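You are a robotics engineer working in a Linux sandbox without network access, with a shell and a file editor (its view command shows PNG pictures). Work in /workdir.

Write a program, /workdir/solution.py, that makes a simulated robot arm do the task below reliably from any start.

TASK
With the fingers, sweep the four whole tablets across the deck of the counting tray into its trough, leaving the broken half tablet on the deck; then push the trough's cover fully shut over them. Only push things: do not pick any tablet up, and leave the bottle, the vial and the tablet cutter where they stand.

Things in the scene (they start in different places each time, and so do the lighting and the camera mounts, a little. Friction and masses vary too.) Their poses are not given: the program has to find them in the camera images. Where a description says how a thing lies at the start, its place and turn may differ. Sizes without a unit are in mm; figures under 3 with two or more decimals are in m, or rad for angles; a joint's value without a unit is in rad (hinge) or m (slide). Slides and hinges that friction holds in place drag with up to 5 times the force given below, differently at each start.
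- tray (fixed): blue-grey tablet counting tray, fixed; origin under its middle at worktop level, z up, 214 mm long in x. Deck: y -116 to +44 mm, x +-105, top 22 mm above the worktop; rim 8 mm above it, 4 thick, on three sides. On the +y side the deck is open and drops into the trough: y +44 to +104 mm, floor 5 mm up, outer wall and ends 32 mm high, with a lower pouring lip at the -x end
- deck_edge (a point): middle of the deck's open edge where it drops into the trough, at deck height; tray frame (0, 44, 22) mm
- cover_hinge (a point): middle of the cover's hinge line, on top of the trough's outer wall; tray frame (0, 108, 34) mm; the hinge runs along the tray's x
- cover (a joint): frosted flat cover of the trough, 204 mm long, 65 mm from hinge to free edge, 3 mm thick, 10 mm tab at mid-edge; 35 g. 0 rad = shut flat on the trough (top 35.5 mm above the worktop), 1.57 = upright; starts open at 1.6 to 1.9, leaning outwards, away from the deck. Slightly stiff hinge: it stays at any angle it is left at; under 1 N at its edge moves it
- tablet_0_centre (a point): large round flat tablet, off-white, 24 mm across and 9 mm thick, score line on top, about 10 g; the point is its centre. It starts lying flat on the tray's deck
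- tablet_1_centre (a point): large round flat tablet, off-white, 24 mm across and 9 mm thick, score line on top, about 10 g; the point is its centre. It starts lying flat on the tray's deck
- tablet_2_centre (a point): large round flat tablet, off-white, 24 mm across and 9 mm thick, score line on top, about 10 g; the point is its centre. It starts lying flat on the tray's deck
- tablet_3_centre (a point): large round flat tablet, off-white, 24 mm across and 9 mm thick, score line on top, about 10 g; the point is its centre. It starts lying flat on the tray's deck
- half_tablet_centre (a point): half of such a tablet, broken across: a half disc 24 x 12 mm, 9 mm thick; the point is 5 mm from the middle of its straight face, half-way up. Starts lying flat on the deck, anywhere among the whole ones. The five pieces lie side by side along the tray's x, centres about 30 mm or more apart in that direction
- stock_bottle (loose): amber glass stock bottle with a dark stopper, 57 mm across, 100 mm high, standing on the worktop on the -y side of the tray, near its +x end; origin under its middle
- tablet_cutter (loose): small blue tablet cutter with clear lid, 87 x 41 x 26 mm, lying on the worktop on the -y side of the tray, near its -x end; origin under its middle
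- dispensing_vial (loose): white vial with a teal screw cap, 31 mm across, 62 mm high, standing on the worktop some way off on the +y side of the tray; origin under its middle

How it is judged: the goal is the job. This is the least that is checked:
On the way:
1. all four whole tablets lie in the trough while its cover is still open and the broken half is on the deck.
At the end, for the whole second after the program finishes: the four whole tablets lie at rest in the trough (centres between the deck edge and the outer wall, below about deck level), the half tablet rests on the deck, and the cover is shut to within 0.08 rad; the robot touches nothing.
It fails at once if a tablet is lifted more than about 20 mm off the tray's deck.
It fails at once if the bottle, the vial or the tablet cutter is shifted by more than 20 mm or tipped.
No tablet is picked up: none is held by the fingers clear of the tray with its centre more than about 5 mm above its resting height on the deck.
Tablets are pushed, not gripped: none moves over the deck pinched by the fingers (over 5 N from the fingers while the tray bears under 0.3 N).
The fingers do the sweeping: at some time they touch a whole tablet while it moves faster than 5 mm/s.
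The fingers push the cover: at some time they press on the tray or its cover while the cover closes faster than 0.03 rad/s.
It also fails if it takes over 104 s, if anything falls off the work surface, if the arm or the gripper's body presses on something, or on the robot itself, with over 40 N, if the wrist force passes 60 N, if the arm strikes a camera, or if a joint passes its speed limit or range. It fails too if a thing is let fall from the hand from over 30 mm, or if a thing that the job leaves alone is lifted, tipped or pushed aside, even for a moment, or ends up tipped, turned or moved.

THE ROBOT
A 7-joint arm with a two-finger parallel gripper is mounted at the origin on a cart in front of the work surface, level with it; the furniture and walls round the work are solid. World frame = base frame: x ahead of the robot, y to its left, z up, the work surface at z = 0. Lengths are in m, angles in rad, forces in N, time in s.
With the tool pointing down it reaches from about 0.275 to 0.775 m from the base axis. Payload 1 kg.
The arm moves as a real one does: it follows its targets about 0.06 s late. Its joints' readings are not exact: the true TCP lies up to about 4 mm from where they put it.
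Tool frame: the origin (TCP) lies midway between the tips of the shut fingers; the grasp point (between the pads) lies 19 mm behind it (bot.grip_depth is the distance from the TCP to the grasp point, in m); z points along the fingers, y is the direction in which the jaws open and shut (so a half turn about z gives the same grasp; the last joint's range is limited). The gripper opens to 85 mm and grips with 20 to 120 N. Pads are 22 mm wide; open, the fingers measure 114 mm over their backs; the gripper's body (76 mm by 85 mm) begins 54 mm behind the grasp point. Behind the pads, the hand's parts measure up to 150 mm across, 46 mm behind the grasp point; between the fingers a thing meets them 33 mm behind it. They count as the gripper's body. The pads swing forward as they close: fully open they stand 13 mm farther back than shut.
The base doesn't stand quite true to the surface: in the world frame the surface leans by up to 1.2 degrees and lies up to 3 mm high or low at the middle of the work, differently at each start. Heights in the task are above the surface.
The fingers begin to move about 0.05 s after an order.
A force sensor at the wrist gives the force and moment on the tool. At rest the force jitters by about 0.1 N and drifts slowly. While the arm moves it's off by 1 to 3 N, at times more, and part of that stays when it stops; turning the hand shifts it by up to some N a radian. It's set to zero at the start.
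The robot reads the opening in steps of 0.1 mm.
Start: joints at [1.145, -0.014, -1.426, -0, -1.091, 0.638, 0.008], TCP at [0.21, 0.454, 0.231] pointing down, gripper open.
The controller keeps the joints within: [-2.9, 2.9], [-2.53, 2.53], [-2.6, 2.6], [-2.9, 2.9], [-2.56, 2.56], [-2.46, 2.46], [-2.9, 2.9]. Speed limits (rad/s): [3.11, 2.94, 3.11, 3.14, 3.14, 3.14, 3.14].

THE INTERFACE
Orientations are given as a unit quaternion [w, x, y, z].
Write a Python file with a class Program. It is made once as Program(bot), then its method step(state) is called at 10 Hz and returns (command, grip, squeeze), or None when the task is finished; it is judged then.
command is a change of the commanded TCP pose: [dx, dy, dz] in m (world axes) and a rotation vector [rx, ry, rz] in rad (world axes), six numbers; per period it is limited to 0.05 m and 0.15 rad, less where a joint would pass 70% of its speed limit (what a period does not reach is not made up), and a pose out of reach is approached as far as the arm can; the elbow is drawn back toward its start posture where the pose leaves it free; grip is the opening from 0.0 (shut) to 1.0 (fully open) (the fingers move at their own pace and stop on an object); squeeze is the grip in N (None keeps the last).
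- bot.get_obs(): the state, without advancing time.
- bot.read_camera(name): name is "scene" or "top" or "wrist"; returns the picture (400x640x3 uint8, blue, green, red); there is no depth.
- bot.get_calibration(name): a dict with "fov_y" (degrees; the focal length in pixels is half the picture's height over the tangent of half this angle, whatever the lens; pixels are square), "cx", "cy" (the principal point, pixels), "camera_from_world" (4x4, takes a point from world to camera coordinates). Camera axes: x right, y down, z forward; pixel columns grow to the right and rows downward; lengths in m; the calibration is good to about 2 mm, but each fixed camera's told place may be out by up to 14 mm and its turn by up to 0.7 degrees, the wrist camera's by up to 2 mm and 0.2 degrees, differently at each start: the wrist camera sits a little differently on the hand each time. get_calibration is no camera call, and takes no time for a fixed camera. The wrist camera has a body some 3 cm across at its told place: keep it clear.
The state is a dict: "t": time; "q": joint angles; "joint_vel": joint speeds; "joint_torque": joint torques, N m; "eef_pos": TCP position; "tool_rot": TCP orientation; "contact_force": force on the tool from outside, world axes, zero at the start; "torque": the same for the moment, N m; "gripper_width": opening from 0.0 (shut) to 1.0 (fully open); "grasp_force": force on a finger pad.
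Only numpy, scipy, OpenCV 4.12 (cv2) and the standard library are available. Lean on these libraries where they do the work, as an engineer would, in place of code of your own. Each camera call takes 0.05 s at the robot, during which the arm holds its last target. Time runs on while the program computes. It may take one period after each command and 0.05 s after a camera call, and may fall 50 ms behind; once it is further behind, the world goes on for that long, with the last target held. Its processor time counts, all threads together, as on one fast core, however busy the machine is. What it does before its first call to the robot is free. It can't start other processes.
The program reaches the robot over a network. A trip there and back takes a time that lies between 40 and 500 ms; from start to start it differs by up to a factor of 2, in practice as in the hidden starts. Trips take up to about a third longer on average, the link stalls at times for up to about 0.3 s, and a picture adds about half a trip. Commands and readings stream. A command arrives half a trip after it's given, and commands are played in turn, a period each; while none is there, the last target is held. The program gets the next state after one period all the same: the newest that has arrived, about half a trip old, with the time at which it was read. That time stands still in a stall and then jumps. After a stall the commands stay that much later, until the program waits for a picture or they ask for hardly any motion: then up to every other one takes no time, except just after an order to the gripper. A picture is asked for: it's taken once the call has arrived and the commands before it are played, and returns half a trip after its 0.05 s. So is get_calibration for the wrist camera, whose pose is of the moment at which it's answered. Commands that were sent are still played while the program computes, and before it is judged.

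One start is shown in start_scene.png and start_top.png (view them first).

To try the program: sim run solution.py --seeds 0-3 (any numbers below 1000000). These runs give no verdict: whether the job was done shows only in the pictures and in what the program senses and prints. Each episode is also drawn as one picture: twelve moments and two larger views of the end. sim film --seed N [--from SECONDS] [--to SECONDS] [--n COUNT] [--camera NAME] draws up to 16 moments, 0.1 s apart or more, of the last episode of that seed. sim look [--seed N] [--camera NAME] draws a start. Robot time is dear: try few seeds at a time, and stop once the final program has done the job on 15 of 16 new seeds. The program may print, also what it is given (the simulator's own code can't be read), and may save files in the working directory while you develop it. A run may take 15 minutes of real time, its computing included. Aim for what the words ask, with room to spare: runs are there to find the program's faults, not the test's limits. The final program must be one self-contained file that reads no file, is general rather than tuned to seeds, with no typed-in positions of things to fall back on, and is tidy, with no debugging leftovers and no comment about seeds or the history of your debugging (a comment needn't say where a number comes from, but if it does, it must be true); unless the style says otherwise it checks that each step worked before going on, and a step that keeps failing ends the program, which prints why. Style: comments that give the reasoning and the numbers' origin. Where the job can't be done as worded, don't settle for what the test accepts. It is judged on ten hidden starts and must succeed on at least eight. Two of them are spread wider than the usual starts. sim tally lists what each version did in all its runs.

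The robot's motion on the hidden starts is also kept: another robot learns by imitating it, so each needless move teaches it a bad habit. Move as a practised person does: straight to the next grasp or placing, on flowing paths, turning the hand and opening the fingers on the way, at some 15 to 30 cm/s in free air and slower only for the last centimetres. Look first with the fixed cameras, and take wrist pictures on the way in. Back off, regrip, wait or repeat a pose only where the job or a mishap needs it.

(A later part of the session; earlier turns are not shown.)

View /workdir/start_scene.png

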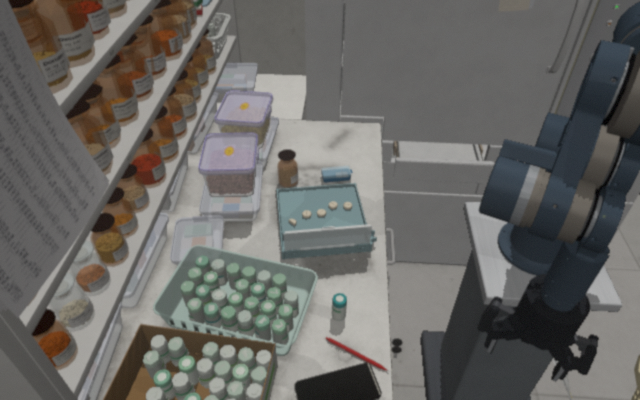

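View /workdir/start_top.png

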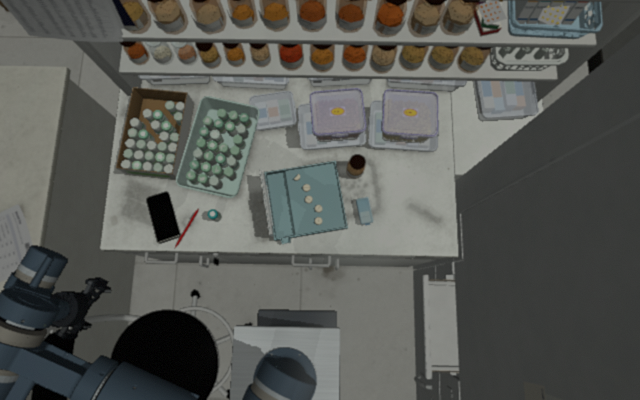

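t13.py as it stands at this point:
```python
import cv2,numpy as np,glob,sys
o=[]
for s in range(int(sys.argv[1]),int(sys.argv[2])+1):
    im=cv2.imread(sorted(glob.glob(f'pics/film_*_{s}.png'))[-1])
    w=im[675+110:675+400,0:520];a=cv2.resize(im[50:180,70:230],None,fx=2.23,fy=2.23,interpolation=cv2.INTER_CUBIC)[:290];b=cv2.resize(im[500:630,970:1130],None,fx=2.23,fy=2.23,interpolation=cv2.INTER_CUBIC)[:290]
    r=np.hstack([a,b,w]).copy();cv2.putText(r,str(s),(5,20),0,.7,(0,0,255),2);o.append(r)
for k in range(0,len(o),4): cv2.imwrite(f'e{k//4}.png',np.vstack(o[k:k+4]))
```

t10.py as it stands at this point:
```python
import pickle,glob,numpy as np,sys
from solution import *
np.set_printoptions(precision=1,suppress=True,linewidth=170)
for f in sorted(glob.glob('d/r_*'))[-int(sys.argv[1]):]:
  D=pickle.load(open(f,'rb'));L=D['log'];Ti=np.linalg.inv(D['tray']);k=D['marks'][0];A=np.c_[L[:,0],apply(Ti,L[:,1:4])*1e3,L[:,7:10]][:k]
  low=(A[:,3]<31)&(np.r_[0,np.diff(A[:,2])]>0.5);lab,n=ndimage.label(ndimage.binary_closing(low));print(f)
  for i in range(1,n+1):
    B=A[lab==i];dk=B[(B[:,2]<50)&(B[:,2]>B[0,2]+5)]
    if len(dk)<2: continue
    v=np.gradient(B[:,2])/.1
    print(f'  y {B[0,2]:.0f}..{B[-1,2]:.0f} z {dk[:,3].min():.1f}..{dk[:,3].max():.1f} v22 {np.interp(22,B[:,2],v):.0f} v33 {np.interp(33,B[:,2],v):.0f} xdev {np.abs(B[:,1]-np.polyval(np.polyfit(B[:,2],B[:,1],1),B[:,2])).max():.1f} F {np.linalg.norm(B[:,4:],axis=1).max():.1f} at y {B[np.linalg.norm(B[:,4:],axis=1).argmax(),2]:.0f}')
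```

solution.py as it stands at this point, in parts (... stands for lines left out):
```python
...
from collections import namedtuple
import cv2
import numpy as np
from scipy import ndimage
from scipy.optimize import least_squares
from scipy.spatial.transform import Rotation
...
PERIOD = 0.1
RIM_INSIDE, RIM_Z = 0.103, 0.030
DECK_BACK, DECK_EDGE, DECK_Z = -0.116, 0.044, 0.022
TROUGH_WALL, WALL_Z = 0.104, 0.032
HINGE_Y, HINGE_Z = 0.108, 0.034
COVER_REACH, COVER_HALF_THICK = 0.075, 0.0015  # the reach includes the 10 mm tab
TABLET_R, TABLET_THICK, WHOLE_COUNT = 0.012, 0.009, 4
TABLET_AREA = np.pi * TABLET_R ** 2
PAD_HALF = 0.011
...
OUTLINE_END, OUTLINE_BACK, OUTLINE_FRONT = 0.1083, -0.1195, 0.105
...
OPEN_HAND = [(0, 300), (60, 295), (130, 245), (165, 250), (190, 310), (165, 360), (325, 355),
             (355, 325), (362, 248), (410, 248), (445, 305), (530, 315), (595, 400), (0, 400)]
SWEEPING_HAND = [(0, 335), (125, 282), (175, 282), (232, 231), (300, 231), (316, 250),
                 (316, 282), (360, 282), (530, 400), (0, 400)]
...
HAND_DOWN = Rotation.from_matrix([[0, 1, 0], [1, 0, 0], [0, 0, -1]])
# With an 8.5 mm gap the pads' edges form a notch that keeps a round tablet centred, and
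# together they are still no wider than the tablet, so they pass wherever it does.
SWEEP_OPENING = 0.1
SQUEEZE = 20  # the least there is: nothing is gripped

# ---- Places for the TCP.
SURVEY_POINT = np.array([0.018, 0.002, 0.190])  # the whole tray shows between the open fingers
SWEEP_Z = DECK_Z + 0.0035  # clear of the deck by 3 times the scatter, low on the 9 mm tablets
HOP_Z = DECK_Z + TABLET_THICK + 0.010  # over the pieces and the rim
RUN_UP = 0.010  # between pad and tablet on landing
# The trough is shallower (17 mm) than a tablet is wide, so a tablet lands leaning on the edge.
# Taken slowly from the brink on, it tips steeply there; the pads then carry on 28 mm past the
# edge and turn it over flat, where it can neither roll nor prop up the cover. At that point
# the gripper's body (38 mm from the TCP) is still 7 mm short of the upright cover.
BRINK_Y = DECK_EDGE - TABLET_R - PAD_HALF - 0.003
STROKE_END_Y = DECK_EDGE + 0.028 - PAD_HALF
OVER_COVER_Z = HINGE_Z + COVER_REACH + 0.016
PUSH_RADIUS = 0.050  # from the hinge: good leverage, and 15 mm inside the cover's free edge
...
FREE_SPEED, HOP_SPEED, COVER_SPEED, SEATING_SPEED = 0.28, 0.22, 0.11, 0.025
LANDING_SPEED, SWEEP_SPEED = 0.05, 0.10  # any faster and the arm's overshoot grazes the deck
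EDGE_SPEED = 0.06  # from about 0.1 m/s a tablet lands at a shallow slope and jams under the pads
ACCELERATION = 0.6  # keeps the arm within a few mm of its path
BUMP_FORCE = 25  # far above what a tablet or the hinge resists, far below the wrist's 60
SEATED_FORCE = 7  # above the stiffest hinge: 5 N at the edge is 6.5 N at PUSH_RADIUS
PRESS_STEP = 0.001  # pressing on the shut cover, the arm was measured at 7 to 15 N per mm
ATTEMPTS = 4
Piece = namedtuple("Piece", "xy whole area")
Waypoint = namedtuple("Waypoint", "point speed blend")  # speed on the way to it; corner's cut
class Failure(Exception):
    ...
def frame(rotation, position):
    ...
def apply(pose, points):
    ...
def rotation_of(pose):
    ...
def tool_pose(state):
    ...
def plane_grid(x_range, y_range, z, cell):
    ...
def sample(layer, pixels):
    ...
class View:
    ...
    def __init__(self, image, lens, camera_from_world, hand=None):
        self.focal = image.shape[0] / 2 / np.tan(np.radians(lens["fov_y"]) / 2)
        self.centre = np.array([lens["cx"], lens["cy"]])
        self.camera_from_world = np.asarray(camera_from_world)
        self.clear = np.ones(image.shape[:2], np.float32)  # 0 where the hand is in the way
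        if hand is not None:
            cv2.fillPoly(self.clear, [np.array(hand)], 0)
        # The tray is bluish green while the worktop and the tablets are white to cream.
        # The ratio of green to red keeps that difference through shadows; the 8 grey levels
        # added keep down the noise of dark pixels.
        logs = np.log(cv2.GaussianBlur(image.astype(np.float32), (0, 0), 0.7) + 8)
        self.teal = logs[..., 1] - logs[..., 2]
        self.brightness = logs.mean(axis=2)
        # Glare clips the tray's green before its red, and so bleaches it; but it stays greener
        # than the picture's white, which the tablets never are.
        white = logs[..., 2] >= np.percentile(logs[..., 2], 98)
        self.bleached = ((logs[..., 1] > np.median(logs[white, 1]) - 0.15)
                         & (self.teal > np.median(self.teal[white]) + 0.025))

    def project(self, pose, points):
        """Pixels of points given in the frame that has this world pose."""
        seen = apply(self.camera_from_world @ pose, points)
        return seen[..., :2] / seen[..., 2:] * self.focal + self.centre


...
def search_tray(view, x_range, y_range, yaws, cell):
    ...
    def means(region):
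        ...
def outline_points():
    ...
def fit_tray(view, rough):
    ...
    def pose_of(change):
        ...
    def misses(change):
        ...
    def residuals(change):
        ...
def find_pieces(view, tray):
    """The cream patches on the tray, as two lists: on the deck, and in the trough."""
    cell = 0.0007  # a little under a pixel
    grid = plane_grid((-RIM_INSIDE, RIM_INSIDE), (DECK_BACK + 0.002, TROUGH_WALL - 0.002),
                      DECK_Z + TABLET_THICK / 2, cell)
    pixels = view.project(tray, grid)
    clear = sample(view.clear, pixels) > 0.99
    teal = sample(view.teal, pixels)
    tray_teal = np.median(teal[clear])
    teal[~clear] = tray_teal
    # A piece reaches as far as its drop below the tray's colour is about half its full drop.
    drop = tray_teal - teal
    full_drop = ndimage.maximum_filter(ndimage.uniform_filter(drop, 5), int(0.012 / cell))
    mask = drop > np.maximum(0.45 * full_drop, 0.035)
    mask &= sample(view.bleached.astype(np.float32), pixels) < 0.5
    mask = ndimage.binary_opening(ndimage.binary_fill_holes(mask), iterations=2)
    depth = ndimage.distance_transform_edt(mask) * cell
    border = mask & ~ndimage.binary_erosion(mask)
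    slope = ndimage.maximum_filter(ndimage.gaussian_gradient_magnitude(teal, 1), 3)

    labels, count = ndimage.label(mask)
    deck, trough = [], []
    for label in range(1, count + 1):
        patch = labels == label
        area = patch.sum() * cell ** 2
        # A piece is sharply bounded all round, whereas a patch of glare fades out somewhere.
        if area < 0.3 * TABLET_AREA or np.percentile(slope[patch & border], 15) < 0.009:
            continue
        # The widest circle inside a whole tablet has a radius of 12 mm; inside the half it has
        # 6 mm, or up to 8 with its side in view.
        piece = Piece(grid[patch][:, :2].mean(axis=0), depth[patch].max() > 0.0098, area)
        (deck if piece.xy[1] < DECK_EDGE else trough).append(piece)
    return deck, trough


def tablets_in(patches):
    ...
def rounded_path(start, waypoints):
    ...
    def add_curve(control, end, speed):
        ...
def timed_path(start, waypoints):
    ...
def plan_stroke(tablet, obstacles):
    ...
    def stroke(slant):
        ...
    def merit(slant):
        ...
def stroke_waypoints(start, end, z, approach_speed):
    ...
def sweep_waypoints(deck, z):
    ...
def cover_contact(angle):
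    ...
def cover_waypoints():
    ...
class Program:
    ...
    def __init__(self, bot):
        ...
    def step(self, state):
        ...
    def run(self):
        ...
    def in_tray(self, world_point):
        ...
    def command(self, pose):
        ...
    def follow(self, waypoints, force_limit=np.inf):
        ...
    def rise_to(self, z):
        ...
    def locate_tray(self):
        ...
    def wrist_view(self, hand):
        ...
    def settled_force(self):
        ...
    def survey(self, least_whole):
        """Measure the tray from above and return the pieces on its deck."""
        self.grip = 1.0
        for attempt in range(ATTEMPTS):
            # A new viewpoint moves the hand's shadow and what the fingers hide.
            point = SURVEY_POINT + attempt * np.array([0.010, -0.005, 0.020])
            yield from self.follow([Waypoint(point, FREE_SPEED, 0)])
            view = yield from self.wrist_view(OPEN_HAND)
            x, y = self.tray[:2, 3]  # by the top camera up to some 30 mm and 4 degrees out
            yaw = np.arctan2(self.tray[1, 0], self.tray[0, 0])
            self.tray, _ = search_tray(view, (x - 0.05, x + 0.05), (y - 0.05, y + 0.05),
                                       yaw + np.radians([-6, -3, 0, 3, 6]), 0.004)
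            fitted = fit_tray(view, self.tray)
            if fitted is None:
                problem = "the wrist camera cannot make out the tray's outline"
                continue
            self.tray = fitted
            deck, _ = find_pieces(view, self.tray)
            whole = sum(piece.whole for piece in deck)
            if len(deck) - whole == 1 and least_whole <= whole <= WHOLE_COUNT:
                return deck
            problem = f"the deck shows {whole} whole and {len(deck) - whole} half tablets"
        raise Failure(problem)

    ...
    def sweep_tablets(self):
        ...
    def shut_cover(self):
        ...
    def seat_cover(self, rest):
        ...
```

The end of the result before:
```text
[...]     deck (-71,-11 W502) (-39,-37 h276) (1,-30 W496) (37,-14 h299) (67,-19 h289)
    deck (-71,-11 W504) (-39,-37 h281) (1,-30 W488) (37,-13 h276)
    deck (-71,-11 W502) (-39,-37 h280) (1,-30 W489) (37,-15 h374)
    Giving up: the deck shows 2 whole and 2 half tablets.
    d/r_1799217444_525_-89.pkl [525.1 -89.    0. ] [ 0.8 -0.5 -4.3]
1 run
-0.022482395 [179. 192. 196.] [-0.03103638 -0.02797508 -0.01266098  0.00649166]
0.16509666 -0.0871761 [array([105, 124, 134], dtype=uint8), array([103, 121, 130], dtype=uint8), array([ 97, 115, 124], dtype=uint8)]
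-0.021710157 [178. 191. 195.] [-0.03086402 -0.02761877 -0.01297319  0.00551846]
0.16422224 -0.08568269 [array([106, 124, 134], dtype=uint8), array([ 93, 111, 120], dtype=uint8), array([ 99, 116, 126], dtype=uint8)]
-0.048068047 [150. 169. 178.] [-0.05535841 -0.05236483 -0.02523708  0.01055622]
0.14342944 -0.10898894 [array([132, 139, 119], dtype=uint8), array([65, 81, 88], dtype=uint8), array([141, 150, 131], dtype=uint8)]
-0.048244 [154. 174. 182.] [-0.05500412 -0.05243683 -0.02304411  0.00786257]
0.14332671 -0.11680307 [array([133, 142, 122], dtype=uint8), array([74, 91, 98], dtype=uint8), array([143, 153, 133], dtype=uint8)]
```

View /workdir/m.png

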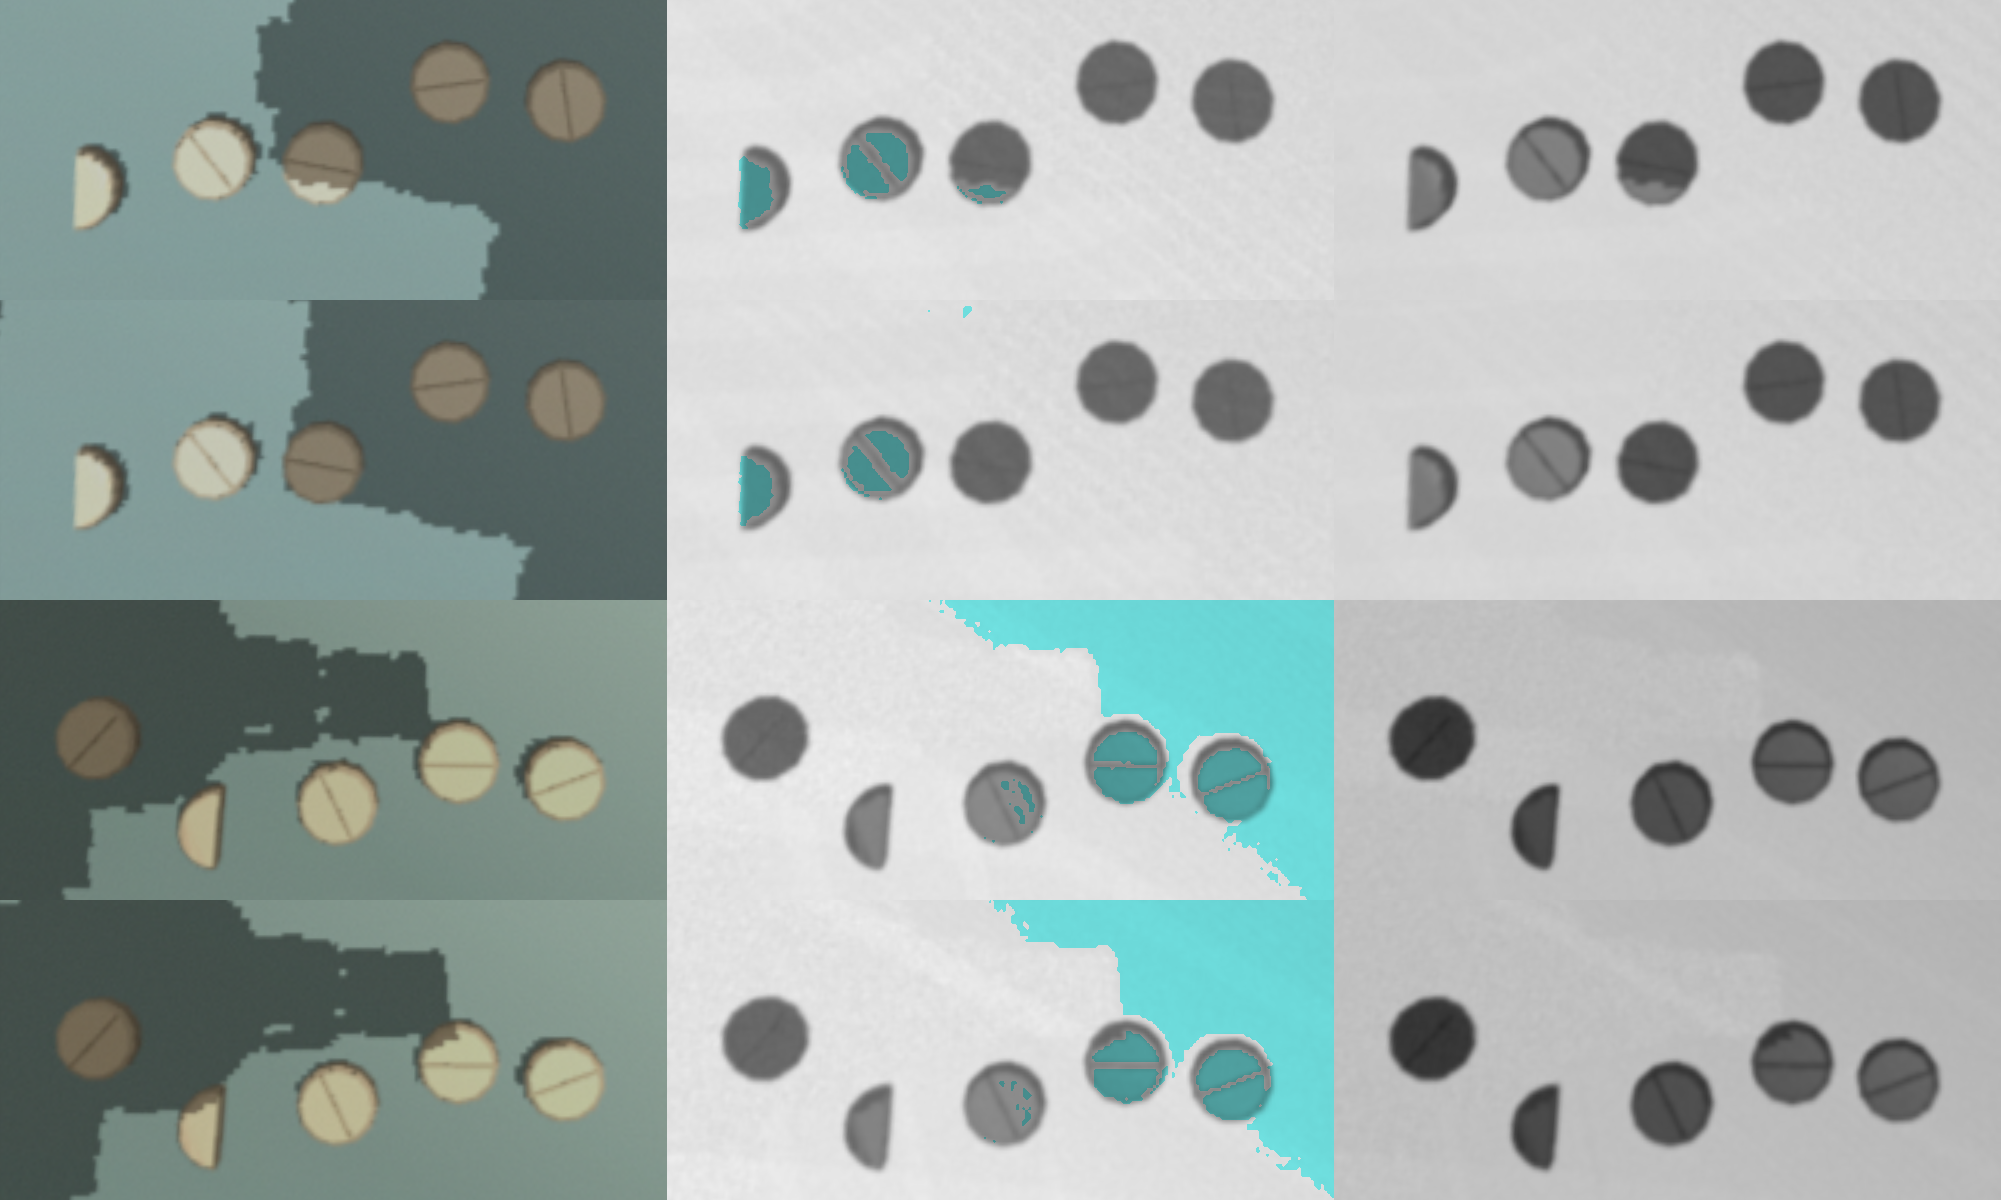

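```bash
cd /workdir; cp solution.py old.py; python3 - <<'E'
s=open('solution.py').read()
a=s.index("        # Glare clips the tray's");b=s.index("    def project(")
s=s[:a]+'''        # Glare clips the tray's green and blue before its red, and so bleaches it. But measured
        # against each channel's ceiling it stays short of red, which a cream tablet never is.
        blue, green, red = np.moveaxis(logs - np.percentile(logs, 99.9, axis=(0, 1)), 2, 0)
        self.bleached = (green > -0.15) & (green - red > 0.025) & (blue - red > 0)

'''+s[b:]
s=s.replace('''    mask = ndimage.binary_opening(ndimage.binary_fill_holes(mask), iterations=2)
''','''    mask = ndimage.binary_opening(mask).astype(np.uint8)
    # The pieces are convex, so their hulls mend what a sunlit top or the score line left out.
    for contour in cv2.findContours(mask, cv2.RETR_EXTERNAL, cv2.CHAIN_APPROX_SIMPLE)[0]:
        cv2.fillConvexPoly(mask, cv2.convexHull(contour), 1)
    mask = mask > 0
''')
s=s.replace('''            problem = f"the deck shows {whole} whole and {len(deck) - whole} half tablets"
''','''            problem = f"the deck shows {whole} whole and {len(deck) - whole} half tablets"
''')
open('solution.py','w').write(s)
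E
cat > t14.py <<'E'
import cv2,numpy as np,glob,pickle,sys,importlib
from multiprocessing import Pool
def job(a):
  name,f,i=a;S=importlib.import_module(name);D=pickle.load(open(f,'rb'));w=D['views'][i];hand=S.OPEN_HAND if w['open'] else S.SWEEPING_HAND
  v=S.View(w['image'],w['lens'],w['cfw'],hand);T=D['tray']
  if w['open']: T=S.fit_tray(v,T)
  def ev(im):
    d,t=S.find_pieces(S.View(im,w['lens'],w['cfw'],hand),T);W=sum(p.whole for p in d)
    return ((W,len(d)-W)==(4,1)) if w['open'] else (W==0 and S.tablets_in(t)==4)
  im0=w['image'].astype('f4');top=np.percentile(im0,99.9,axis=(0,1));clipped=(im0.min(2)>top.min()-6).mean()>.02
  r='Y' if ev(w['image']) else 'N';rng=np.random.default_rng(0)
  if clipped: cases=[((1,1,1),g) for g in (1.04,1.08,1.12)]
  else: cases=[(c,g) for c in ((1,1,1),(.85,.94,1),(1,.95,.88)) for g in (.9,1.0,1.1,1.2,1.3,1.4)]
  for c,g in cases:
    im=np.minimum(im0*g*np.array(c),(top if clipped else top.max())+rng.normal(0,1.2,im0.shape)).clip(0,255).astype('u1');r+='.' if ev(im) else 'x'
  return r
if __name__=='__main__':
  J=[];seen=set()
  for f in sorted(glob.glob('d/r_*'))[::-1]+glob.glob('d/t_*'):
    D=pickle.load(open(f,'rb'));key=tuple((D['tray'][:2,3]*120).round())
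    if key in seen: continue
    seen.add(key)
    for i,w in enumerate(D['views']):
      if '561_-77' in f and i in(1,2): continue
      J.append((f,i))
  with Pool(4) as p: A=p.map(job,[('old',*j) for j in J]);B=p.map(job,[('solution',*j) for j in J])
  for j,a,b in zip(J,A,B): print(f'{j[0][-14:]} {j[1]} {a:20s} {b}')
E
python3 t14.py
```

```text
44_525_-89.pkl 0 Nxx....xxx..xxx....  Y.....x.....x......
44_525_-89.pkl 1 Nxx...xxxx..xxxx...  Y.....x.....x......
44_525_-89.pkl 2 Nxx....xxx...xx....  Y.....x.....x......
44_525_-89.pkl 3 Nxx...xxxx.xxxxx...  Y.....x.....x......
4_507_-129.pkl 0 Nxx....xxx..xxx....  Y..................
4_507_-129.pkl 1 Y.x....xx..........  Y..................
4_507_-129.pkl 2 Y.x.........x.x..x.  Y..................
4_507_-129.pkl 3 Y..................  Y...........x......
59_544_-98.pkl 0 Y..x                 Y..x
59_544_-98.pkl 1 Y...                 Y..x
57_500_-39.pkl 0 Y...                 Y...
57_500_-39.pkl 1 Y...                 Y...
55_540_-55.pkl 0 Y...............x..  Y..................
55_540_-55.pkl 1 Y...............xxx  Y..................
5_533_-214.pkl 0 Y...                 Y...
5_533_-214.pkl 1 Y...                 Y...
88_528_-57.pkl 0 Y...                 Y...
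88_528_-57.pkl 1 Y...                 Y...
00_561_-77.pkl 0 Y........x.........  Y..................
00_561_-77.pkl 3 Y..................  Y..................
733_507_-8.pkl 0 Y...                 Y...
733_507_-8.pkl 1 Y...                 Y...
30_567_-21.pkl 0 Y...                 Y...
30_567_-21.pkl 1 Y...                 Y...
00_540_-36.pkl 0 Y........x.........  Y..................
00_540_-36.pkl 1 Y..................  Y..................
599_506_-3.pkl 0 Y...                 Y...
599_506_-3.pkl 1 Y...                 Y...
98_528_-83.pkl 0 Y..x                 Y..x
98_528_-83.pkl 1 Y...                 Y...
/t_511_-45.pkl 0 Y...                 Y...
/t_516_-18.pkl 0 Y...                 Y...
```

```bash
cd /workdir; python3 - <<'E'
import numpy as np,glob,pickle
from solution import *
np.set_printoptions(precision=2,suppress=True)
for f in sorted(glob.glob('d/r_*'))[-2:]:
  D=pickle.load(open(f,'rb'))
  for w in D['views']:
    if w['open']:
      T=fit_tray(View(w['image'],w['lens'],w['cfw'],OPEN_HAND),D['tray']);print(apply(T,[(0,-.05,.022),(0,.06,.022)])[:,2]*1e3,T[:2,3]*1e3)
  print()
E
```

```text
[20.82 22.71] [ 506.26 -128.6 ]
[20.8  22.71] [ 506.42 -128.64]
[20.48 22.47] [ 506.51 -128.57]

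[22.4  23.63] [525.25 -89.78]
[22.22 23.46] [525.3  -89.97]
[21.91 23.39] [525.32 -90.06]
[21.34 22.97] [525.06 -88.97]
```

```bash
cd /workdir; python3 - <<'E'
s=open('solution.py').read()
s=s.replace("SWEEP_Z = DECK_Z + 0.0035  # clear of the deck by 3 times the scatter, low on the 9 mm tablets","SWEEP_Z = DECK_Z + 0.004  # near the middle of the 9 mm tablets: room for error either way")
s=s.replace('''            if fitted is None:
                problem = "the wrist camera cannot make out the tray's outline"
                continue
''','''            if fitted is None:
                print("The tray's outline does not fit the wrist picture.")
                continue
''')
s=s.replace('''            problem = f"the deck shows {whole} whole and {len(deck) - whole} half tablets"
        raise Failure(problem)''','''            print(f"The deck shows {whole} whole and {len(deck) - whole} half tablets.")
        raise Failure("no wrist picture shows the tray with the expected pieces on its deck")''')
open('solution.py','w').write(s)
E
awk 'length>100' solution.py; sim run solution.py --seeds 1009,2000-2007 | grep -v drawn; python3 t13.py 2000 2007
```

View /workdir/e0.png

View /workdir/e1.png

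```text
seed 1009: ran (22.23 s, 0.29 s of it while the program computed)
  peaks (forces smoothed over 0.04 s; joint_speed as a share of its limit): {'wrist_N': 19.66, 'joint_speed': 0.25}
  printed:
    Done: the whole tablets are in the trough and the cover is shut.
seed 2000: ran (25.33 s, 0.47 s of it while the program computed)
  peaks (forces smoothed over 0.04 s; joint_speed as a share of its limit): {'wrist_N': 15.63, 'joint_speed': 0.27}
  printed:
    The trough shows 3 tablets; looking again.
    Done: the whole tablets are in the trough and the cover is shut.
seed 2001: ran (23.1 s, 0.25 s of it while the program computed)
  peaks (forces smoothed over 0.04 s; joint_speed as a share of its limit): {'wrist_N': 17.8, 'joint_speed': 0.27}
  printed:
    Done: the whole tablets are in the trough and the cover is shut.
seed 2002: ran (23.61 s, 0.39 s of it while the program computed)
  peaks (forces smoothed over 0.04 s; joint_speed as a share of its limit): {'wrist_N': 26.12, 'joint_speed': 0.23}
  printed:
    The fingers bumped into something; looking again.
    Done: the whole tablets are in the trough and the cover is shut.
seed 2003: ran (23.26 s, 0.35 s of it while the program computed)
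  peaks (forces smoothed over 0.04 s; joint_speed as a share of its limit): {'wrist_N': 26.73, 'joint_speed': 0.29}
  printed:
    The trough shows 3 tablets; looking again.
    Done: the whole tablets are in the trough and the cover is shut.
seed 2004: ran (21.93 s, 0.24 s of it while the program computed)
  peaks (forces smoothed over 0.04 s; joint_speed as a share of its limit): {'wrist_N': 22.48, 'joint_speed': 0.23}
  printed:
    Done: the whole tablets are in the trough and the cover is shut.
seed 2005: ran (21.98 s, 0.27 s of it while the program computed)
  peaks (forces smoothed over 0.04 s; joint_speed as a share of its limit): {'wrist_N': 13.93, 'joint_speed': 0.29}
  printed:
    Done: the whole tablets are in the trough and the cover is shut.
seed 2006: ran (21.73 s, 0.25 s of it while the program computed)
  peaks (forces smoothed over 0.04 s; joint_speed as a share of its limit): {'wrist_N': 18.83, 'joint_speed': 0.26}
  printed:
    Done: the whole tablets are in the trough and the cover is shut.
seed 2007: ran (22.64 s, 0.27 s of it while the program computed)
  peaks (forces smoothed over 0.04 s; joint_speed as a share of its limit): {'wrist_N': 22.58, 'joint_speed': 0.24}
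  printed:
    Done: the whole tablets are in the trough and the cover is shut.
9 run
```

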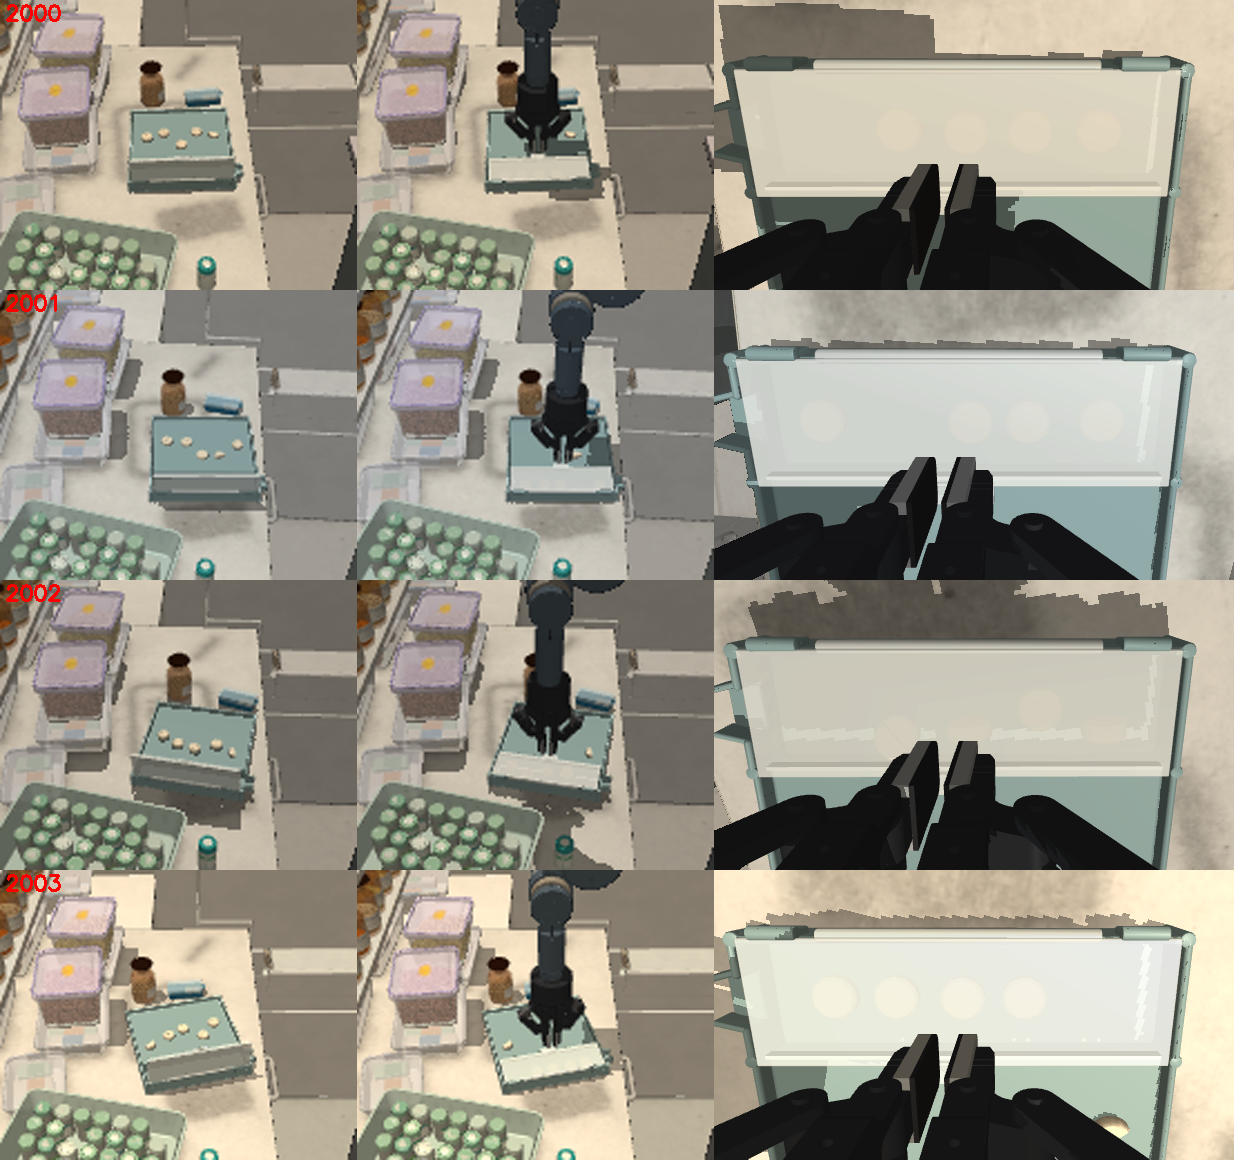

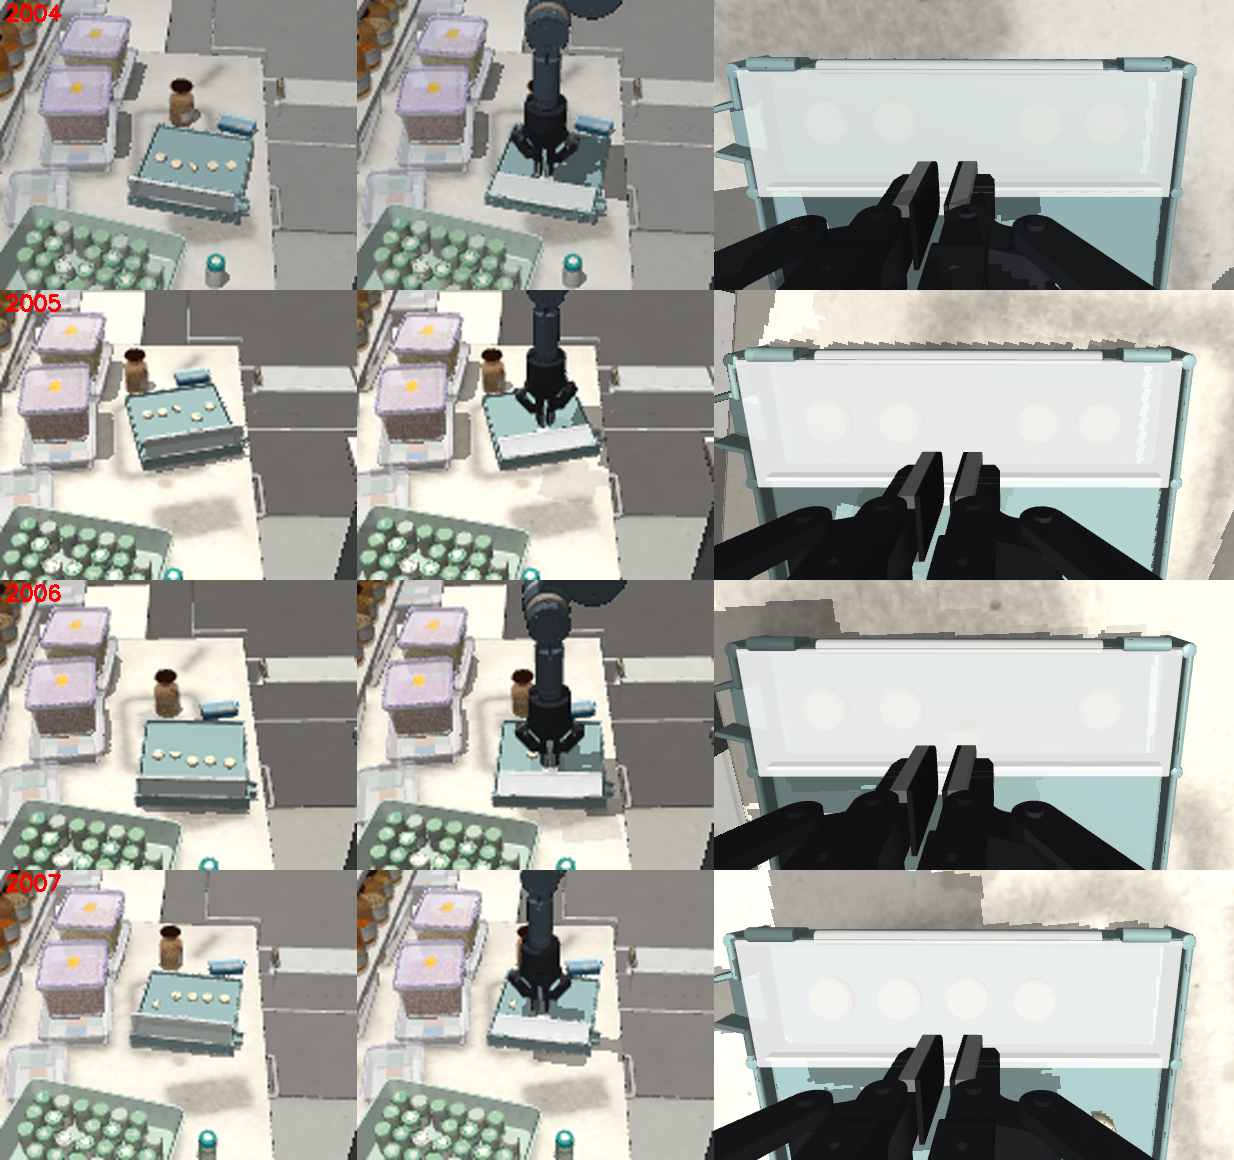

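```bash
cd /workdir; cat solution.py dev_tail.py > dev.py; sim run dev.py --seeds 2000,2003,2002 | grep -v drawn; python3 t10.py 3; python3 - <<'E'
import cv2,numpy as np,glob,pickle
from solution import *
np.set_printoptions(precision=1,suppress=True,linewidth=170)
o=[]
for f in sorted(glob.glob('d/r_*'))[-3:]:
  D=pickle.load(open(f,'rb'));w=D['views'][1];T=D['tray']
  v=View(w['image'],w['lens'],w['cfw'],SWEEPING_HAND)
  g=plane_grid((-.11,.11),(.02,.11),.0265,.00035).transpose(1,0,2)[::-1];px=v.project(T,g)
  im=sample(w['image'],px);t=sample(v.teal,px);b=sample(v.bleached.astype('f4'),px)>.5
  tt=cv2.cvtColor(np.clip(128+t*500,0,255).astype('u1'),cv2.COLOR_GRAY2BGR);tt[b,2]//=2;o.append(np.hstack([im,tt]))
  L=D['log'];A=np.c_[L[:,0],apply(np.linalg.inv(T),L[:,1:4])*1e3,L[:,7:10]][:D['marks'][0]];print(f);print(A[np.linalg.norm(A[:,4:],axis=1)>4])
cv2.imwrite('m.png',np.vstack(o))
E
```

View /workdir/m.png

```text
seed 2000: ran (25.22 s, 0.35 s of it while the program computed)
  peaks (forces smoothed over 0.04 s; joint_speed as a share of its limit): {'wrist_N': 17.05, 'joint_speed': 0.27}
  printed:
    deck (-72,-31 h337) (-36,-42 W518) (-2,-3 W483) (35,-42 W501) (72,-30 W492)
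    trough (-1,72 W431) (31,72 W421) (65,73 W427)
    The trough shows 3 tablets; looking again.
    deck (-72,-31 h331)
    trough (-32,71 W449) (2,69 W447) (34,69 W441) (70,69 W450)
    sweep Fmax [1.6 1.6 2.7]
    press 5.8 N at 35.3 cmd 35.0
    press 6.1 N at 35.3 cmd 34.0
    press 16.9 N at 35.1 cmd 33.0
    Done: the whole tablets are in the trough and the cover is shut.
    d/r_1799217756_527_-104.pkl [ 526.6 -104.2    4.5] [-1.1 -0.2  1.5]
seed 2003: ran (23.26 s, 0.35 s of it while the program computed)
  peaks (forces smoothed over 0.04 s; joint_speed as a share of its limit): {'wrist_N': 26.73, 'joint_speed': 0.29}
  printed:
    deck (-70,-38 W517) (-38,-5 W504) (-1,-35 W513) (33,-22 W512) (75,-0 h277)
    deck (74,0 h323)
    trough (-67,75 W430) (-36,75 W425) (-3,75 W437)
    The trough shows 3 tablets; looking again.
    deck (75,-0 h280)
    trough (-65,72 W459) (-34,71 W454) (-0,71 W456) (31,71 W448)
    sweep Fmax [1.2 1.9 1.4]
    press 26.6 N at 36.6 cmd 35.0
    Done: the whole tablets are in the trough and the cover is shut.
    d/r_1799217716_536_-65.pkl [535.8 -65.3  -2.7] [-0.6 -0.8 14.2]
seed 2002: ran (23.61 s, 0.39 s of it while the program computed)
  peaks (forces smoothed over 0.04 s; joint_speed as a share of its limit): {'wrist_N': 26.12, 'joint_speed': 0.23}
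  printed:
    deck (-74,5 h317) (-39,-13 W513) (3,7 W492) (39,-1 W494) (73,-20 W502)
    The fingers bumped into something; looking again.
    deck (-74,5 h309) (-39,-13 W506) (3,7 W486) (39,-1 W482)
    trough (71,62 h224)
    trough (-36,59 W464) (1,64 h280) (36,74 W423) (69,64 h288)
    sweep Fmax [ 2.6 16.  25.6]
    press 10.9 N at 35.5 cmd 35.0
    Done: the whole tablets are in the trough and the cover is shut.
    d/r_1799217716_520_-39.pkl [519.5 -38.7   3.2] [-0.1  0.  -9.1]
3 run
d/r_1799217716_520_-39.pkl
  y -49..56 z 24.6..29.2 v22 62 v33 64 xdev 1.3 F 30.3 at y 29
  y -32..60 z 25.9..28.3 v22 65 v33 59 xdev 1.6 F 1.5 at y -32
  y -19..60 z 25.9..28.8 v22 66 v33 61 xdev 1.0 F 22.2 at y 32
  y -32..62 z 25.1..28.9 v22 66 v33 61 xdev 1.8 F 24.6 at y 30
d/r_1799217716_536_-65.pkl
  y -53..60 z 24.2..27.0 v22 67 v33 58 xdev 1.0 F 1.5 at y -53
  y -60..60 z 24.4..27.4 v22 69 v33 58 xdev 0.7 F 1.5 at y -60
  y -34..61 z 24.5..26.5 v22 67 v33 59 xdev 0.8 F 1.2 at y -34
  y -66..62 z 25.1..27.7 v22 71 v33 57 xdev 0.7 F 1.4 at y -3
d/r_1799217756_527_-104.pkl
  y -59..60 z 24.5..27.3 v22 67 v33 60 xdev 0.9 F 2.6 at y 50
  y -68..60 z 24.4..27.2 v22 71 v33 58 xdev 0.8 F 2.8 at y 45
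  y -31..60 z 24.5..27.0 v22 70 v33 55 xdev 0.6 F 2.0 at y 49
  y -68..63 z 24.6..27.5 v22 68 v33 56 xdev 1.8 F 2.4 at y 50
d/r_1799217716_520_-39.pkl
[[  6.4  73.8 -17.2  28.3  -0.   -2.5   3.8]
 [  6.5  73.4  -8.4  27.6  -0.7  -8.   12.9]
 [  6.6  73.3  -0.9  27.2  -1.5 -11.9  18.9]
 [  6.7  73.6   9.3  27.2  -1.9 -12.4  18.2]
 [  6.8  73.9  17.5  27.1  -2.1 -12.8  19.2]
 [  6.9  74.2  23.6  27.1  -2.2 -12.9  19.9]
 [  7.   74.4  29.2  27.3  -2.6 -16.   25.6]
 [  7.2  72.6  42.3  24.6   0.9  -3.2   8.7]
 [  7.3  73.7  48.3  25.6   0.6  -2.5   9.5]
 [  7.4  74.3  54.2  26.5  -0.   -1.6   9.8]
 [ 13.8   1.6   1.7  27.7  -2.   -9.8  14.9]
 [ 13.9   1.8  12.2  27.6  -1.7  -9.8  15.5]
 [ 14.1   2.3  20.   27.5  -1.9 -10.5  16.2]
 [ 14.2   2.6  26.1  27.5  -2.1 -11.   17.1]
 [ 14.2   3.   31.7  28.   -1.9  -6.6  21.1]
 [ 14.4   1.6  44.3  25.9   1.   -2.    6.9]
 [ 14.6   3.   50.5  27.1   1.4  -1.5   7.2]
 [ 14.6   3.4  56.   27.5   1.3  -2.1   9.7]
 [ 14.8   3.2  60.   28.1   0.3   0.5   4.5]
 [ 16.2 -39.4 -10.8  28.2  -0.9  -8.2  12.1]
 [ 16.4 -39.5  -1.3  27.7  -2.  -12.2  17.1]
 [ 16.4 -39.2   8.5  27.7  -1.5 -11.7  18.8]
 [ 16.6 -38.7  17.4  27.6  -2.2 -13.1  20.2]
 [ 16.6 -38.5  23.9  27.6  -2.  -12.8  19.5]
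 [ 16.8 -38.4  29.6  27.7  -2.  -11.1  21.9]]
d/r_1799217716_536_-65.pkl
[]
d/r_1799217756_527_-104.pkl
[]
```

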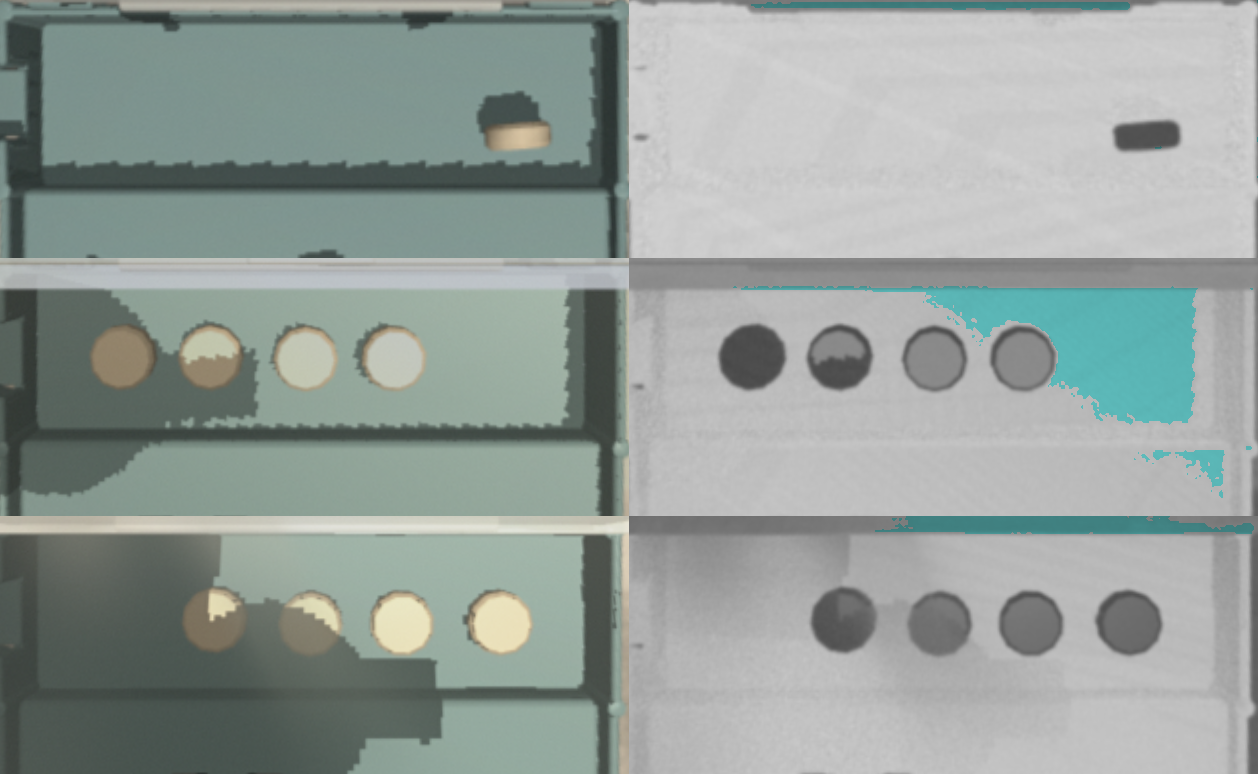

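```bash
cd /workdir; cp solution.py old.py; python3 - <<'E'
s=open('solution.py').read()
s=s.replace('''        blue, green, red = np.moveaxis(logs - np.percentile(logs, 99.9, axis=(0, 1)), 2, 0)
''','''        ceiling = np.percentile(logs, 99.9, axis=(0, 1))
        blue, green, red = np.moveaxis(logs - ceiling, 2, 0)
        self.white_teal = ceiling[1] - ceiling[2]
''')
a=s.index("    # A piece reaches as far");b=s.index("    mask &= sample(view.bleached")
s=s[:a]+'''    # Sheen pales the tray unevenly, so compare with the local background: a closing wider than
    # a tablet. A piece reaches as far as its drop in colour is about half its full drop, and
    # it is nearer to white than to the tray.
    drop = ndimage.grey_closing(ndimage.uniform_filter(teal, 5), int(0.036 / cell)) - teal
    full_drop = ndimage.maximum_filter(ndimage.uniform_filter(drop, 5), int(0.012 / cell))
    mask = drop > np.maximum(0.45 * full_drop, 0.035)
    mask &= teal < (tray_teal + view.white_teal) / 2
'''+s[b:]
open('solution.py','w').write(s)
t=open('t14.py').read()
t=t.replace("  return r\n","""  r+=' ';yy,xx=np.mgrid[:400,:640]
  for k in range(6):
    c=v.project(T,[rng.uniform(-.08,.08),rng.uniform(-.04,.0) if w['open'] else rng.uniform(.05,.09),.02]);sg=rng.uniform(20,50)
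    sh=np.exp(-((xx-c[0])**2+(yy-c[1])**2)/2/sg**2)[...,None]*top*rng.uniform(.1,.25)*np.array((.88,.96,1))
    im=np.minimum(im0+sh,(top if clipped else top.max()*1.1)+rng.normal(0,1.2,im0.shape)).clip(0,255).astype('u1');r+='.' if ev(im) else 'x'
  return r
""").replace("if '561_-77' in f and i in(1,2)","if '561_-77' in f and i in(1,2) or '520_-39' in f and i==1 or i==2 and ('527_-104' in f or '536_-65' in f)").replace('{a:20s}','{a:27s}')
open('t14.py','w').write(t)
E
python3 t14.py
```

```bash
cd /workdir; cat > t15.py <<'E'
import pickle,glob,numpy as np
import solution as S
from solution import *
np.set_printoptions(precision=1,suppress=True,linewidth=190)
NL=9;data={}
def feats(C,u):
    k=np.arange(len(C));g=lambda s:np.column_stack([np.interp(u-s,k,a) for a in C.T])
    return np.c_[np.hstack([g(s)-g(s+1) for s in range(-1,NL-1)]),np.ones(len(u))],g(0)
for f in sorted(glob.glob('d/r_*')):
  D=pickle.load(open(f,'rb'));L=D['log'];Ti=np.linalg.inv(D['tray']);t=L[:,0];V=D['views']
  ends=[i for i,w in enumerate(V) if not w['open']]
  if not ends: continue
  P=apply(Ti,L[:,1:4])*1e3;C=apply(Ti,L[:,4:7])*1e3
  I=np.nonzero((t>V[ends[0]-1]['t']+1.3)&(t<V[ends[0]]['t']-1.5))[0]
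  for J in np.array_split(I,4):
    k=np.arange(len(C));best=min(((np.mean((np.interp((t[J]-t[J[0]])*10+J[0]-d,k,C[:,1])-P[J,1])**2),d) for d in np.arange(0,12,.02)))
    if best[0]>3.5: continue
    F,c=feats(C,(t[J]-t[J[0]])*10+J[0]-best[1]);ok=abs(L[J,7:10]).max(1)<2.5
    data.setdefault(tuple((D['tray'][:2,3]*100).round()),[]).append((F[ok],(P[J]-c)[ok]))
X=np.vstack([a for v in data.values() for a,b in v]);Y=np.vstack([b for v in data.values() for a,b in v])
W=np.linalg.solve(X.T@X+20*np.eye(28),X.T@Y);Ws=[]
for k,v in data.items():
  A=np.vstack([a for a,b in v]);B=np.vstack([b for a,b in v])
  if len(A)<35: continue
  Wi=W+np.linalg.solve(A.T@A+np.diag([60]*27+[10]),A.T@(B-A@W));Ws.append(Wi)
print(len(Ws))
def pred(C,W):
    C=np.vstack([C[:1]]*10+[C]+[C[-1:]]*3);F,c=feats(C,np.arange(10,len(C)-2,.25));return c+F@W
rng=np.random.default_rng(0)
decks=[[Piece(np.array([x,rng.uniform(-.046,.011)]),i!=h,0) for i,x in enumerate(np.linspace(-.072,.072,5))] for h in (0,1,2,3,4,2)]
def mk(back,high,b1,b2,land,sweep):
    def sw(start,end,z,ap):
        at=lambda y,h:(start[0]+(end[0]-start[0])*(y-start[1])/(end[1]-start[1]),y,h)
        return [Waypoint(at(start[1]-back,S.HOP_Z),ap,b1),Waypoint((*start,z+high),land,b2),Waypoint(at(BRINK_Y,z),sweep,0),Waypoint((*end,z),.06,.004)]
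    return sw
for run,hop,*p in [(.01,.041,0,.002,.01,.005,.05,.10),(.01,.041,0,0,.01,.005,.05,.10),(.018,.041,0,.001,.01,.008,.05,.10),(.018,.041,0,0,.01,.012,.05,.07),
   (.014,.041,.02,0,.01,.012,.08,.08),(.014,.041,.03,0,.01,.014,.1,.1),(.02,.041,.02,0,.01,.014,.08,.1),(.014,.039,.02,0,.01,.012,.07,.09),(.014,.039,.012,0,.008,.012,.06,.08),(.016,.039,.024,0,.008,.016,.09,.09),(.012,.039,.024,0,.008,.012,.08,.08),(.012,.039,.03,0,.008,.016,.09,.09)]:
    S.stroke_waypoints=mk(*p);S.RUN_UP=run;S.HOP_Z=hop;R=[];T=[]
    for d in decks:
      C,_=timed_path(SURVEY_POINT,sweep_waypoints(d,.0255));T.append(len(C))
      for Wi in Ws:
        P=pred(C*1e3,Wi)
        for q in d:
            if q.whole:
                m=(abs(P[:,0]-q.xy[0]*1e3)<9)&(P[:,2]<33)&(np.gradient(P[:,1])>0)&(P[:,1]<50);B=P[m];c=B[B[:,1]>q.xy[1]*1e3-23]
                R.append((B[:,2].min(),c[:,2].max(),c[0,2]))
    R=np.array(R);lo,hi=np.percentile(R[:,0],5),np.percentile(R[:,1],95);print(run,hop,p,f'lo {lo:.1f} hi {hi:.1f} span {hi-lo:.1f} contact',np.percentile(R[:,2],[5,95]),'T',np.mean(T).round())
E
python3 t15.py
```

```text
6_527_-104.pkl 0 Y.................. xxxxxx  Y.................. ......
6_527_-104.pkl 1 Yx.x.....xxxxx..... xxxxxx  Y.................. ......
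16_536_-65.pkl 0 Y...xxx...xxx.....x ......  Y...xxx....xx.....x ......
16_536_-65.pkl 1 Y....xx...xxx.....x .....x  Y....xx...xxx...... ......
16_520_-39.pkl 0 Y.................. .x.xxx  Y.................. ......
16_520_-39.pkl 2 Y...........x...... ...xx.  Y.................. ......
44_525_-89.pkl 0 Y.....x.....x...... ......  Y.................. ......
44_525_-89.pkl 1 Y.....x.....x...... ......  Y.....x.....x...... ......
44_525_-89.pkl 2 Y.....x.....x...... ......  Y.....x.....x...... ......
44_525_-89.pkl 3 Y.....x.....x...... ......  Y.....x.....x...... ......
4_507_-129.pkl 0 Y.................. ..x.x.  Y.................. ......
4_507_-129.pkl 1 Y.................. ......  Y.................. ......
4_507_-129.pkl 2 Y.................. ..x...  Y.................. ......
4_507_-129.pkl 3 Y...........x...... ..xxx.  Y.....x............ ......
59_544_-98.pkl 0 Y..x ...xx.                 Y..x ......
59_544_-98.pkl 1 Y..x ...xxx                 Y..x .....x
57_500_-39.pkl 0 Y... .....x                 Y... ......
57_500_-39.pkl 1 Y... ...xx.                 Y... ......
55_540_-55.pkl 0 Y.................. ......  Y.................. ......
55_540_-55.pkl 1 Y.................. .x..xx  Y.................. ......
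5_533_-214.pkl 0 Y... ....x.                 Y... ......
5_533_-214.pkl 1 Y... ...xx.                 Y... ...x..
88_528_-57.pkl 0 Y... .....x                 Y... ......
88_528_-57.pkl 1 Y... ....x.                 Y... ......
00_561_-77.pkl 0 Y.................. ..xxx.  Y.................. ......
00_561_-77.pkl 3 Y.................. .xx.xx  Y.................. ......
733_507_-8.pkl 0 Y... ...xx.                 Y... ......
733_507_-8.pkl 1 Y... ...xx.                 Y... ......
30_567_-21.pkl 0 Y... ...x..                 Y... ......
30_567_-21.pkl 1 Y... ....x.                 Y... ......
00_540_-36.pkl 0 Y.................. ..x.x.  Y.................. ......
00_540_-36.pkl 1 Y.................. .x..xx  Y.................. ......
599_506_-3.pkl 0 Y... .....x                 Y... ......
599_506_-3.pkl 1 Y... ....x.                 Y... ......
98_528_-83.pkl 0 Y..x ....x.                 Y..x ....x.
98_528_-83.pkl 1 Y... ...xx.                 Y... ......
/t_511_-45.pkl 0 Y... .....x                 Y... .....x
/t_516_-18.pkl 0 Y... ....x.                 Y... ......
```

```text
15
0.01 0.041 [0, 0.002, 0.01, 0.005, 0.05, 0.1] lo 24.0 hi 27.8 span 3.8 contact [24.7 27.8] T 116.0
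0.01 0.041 [0, 0, 0.01, 0.005, 0.05, 0.1] lo 22.6 hi 26.8 span 4.2 contact [22.9 25.8] T 118.0
0.018 0.041 [0, 0.001, 0.01, 0.008, 0.05, 0.1] lo 22.8 hi 27.2 span 4.5 contact [23.  26.1] T 120.0
0.018 0.041 [0, 0, 0.01, 0.012, 0.05, 0.07] lo 21.9 hi 27.1 span 5.2 contact [22.3 24.9] T 132.0
0.014 0.041 [0.02, 0, 0.01, 0.012, 0.08, 0.08] lo 22.8 hi 26.6 span 3.9 contact [22.8 25.3] T 128.0
0.014 0.041 [0.03, 0, 0.01, 0.014, 0.1, 0.1] lo 22.7 hi 26.8 span 4.0 contact [22.9 25.4] T 124.0
0.02 0.041 [0.02, 0, 0.01, 0.014, 0.08, 0.1] lo 22.0 hi 26.8 span 4.8 contact [22.2 24.9] T 123.0
0.014 0.039 [0.02, 0, 0.01, 0.012, 0.07, 0.09] lo 22.6 hi 26.7 span 4.0 contact [22.7 25.1] T 123.0
0.014 0.039 [0.012, 0, 0.008, 0.012, 0.06, 0.08] lo 22.1 hi 26.7 span 4.6 contact [22.2 24.7] T 125.0
0.016 0.039 [0.024, 0, 0.008, 0.016, 0.09, 0.09] lo 22.9 hi 26.7 span 3.8 contact [23.  25.5] T 126.0
0.012 0.039 [0.024, 0, 0.008, 0.012, 0.08, 0.08] lo 23.3 hi 26.6 span 3.3 contact [23.4 25.8] T 128.0
0.012 0.039 [0.03, 0, 0.008, 0.016, 0.09, 0.09] lo 23.5 hi 26.6 span 3.1 contact [23.7 26.1] T 127.0
```

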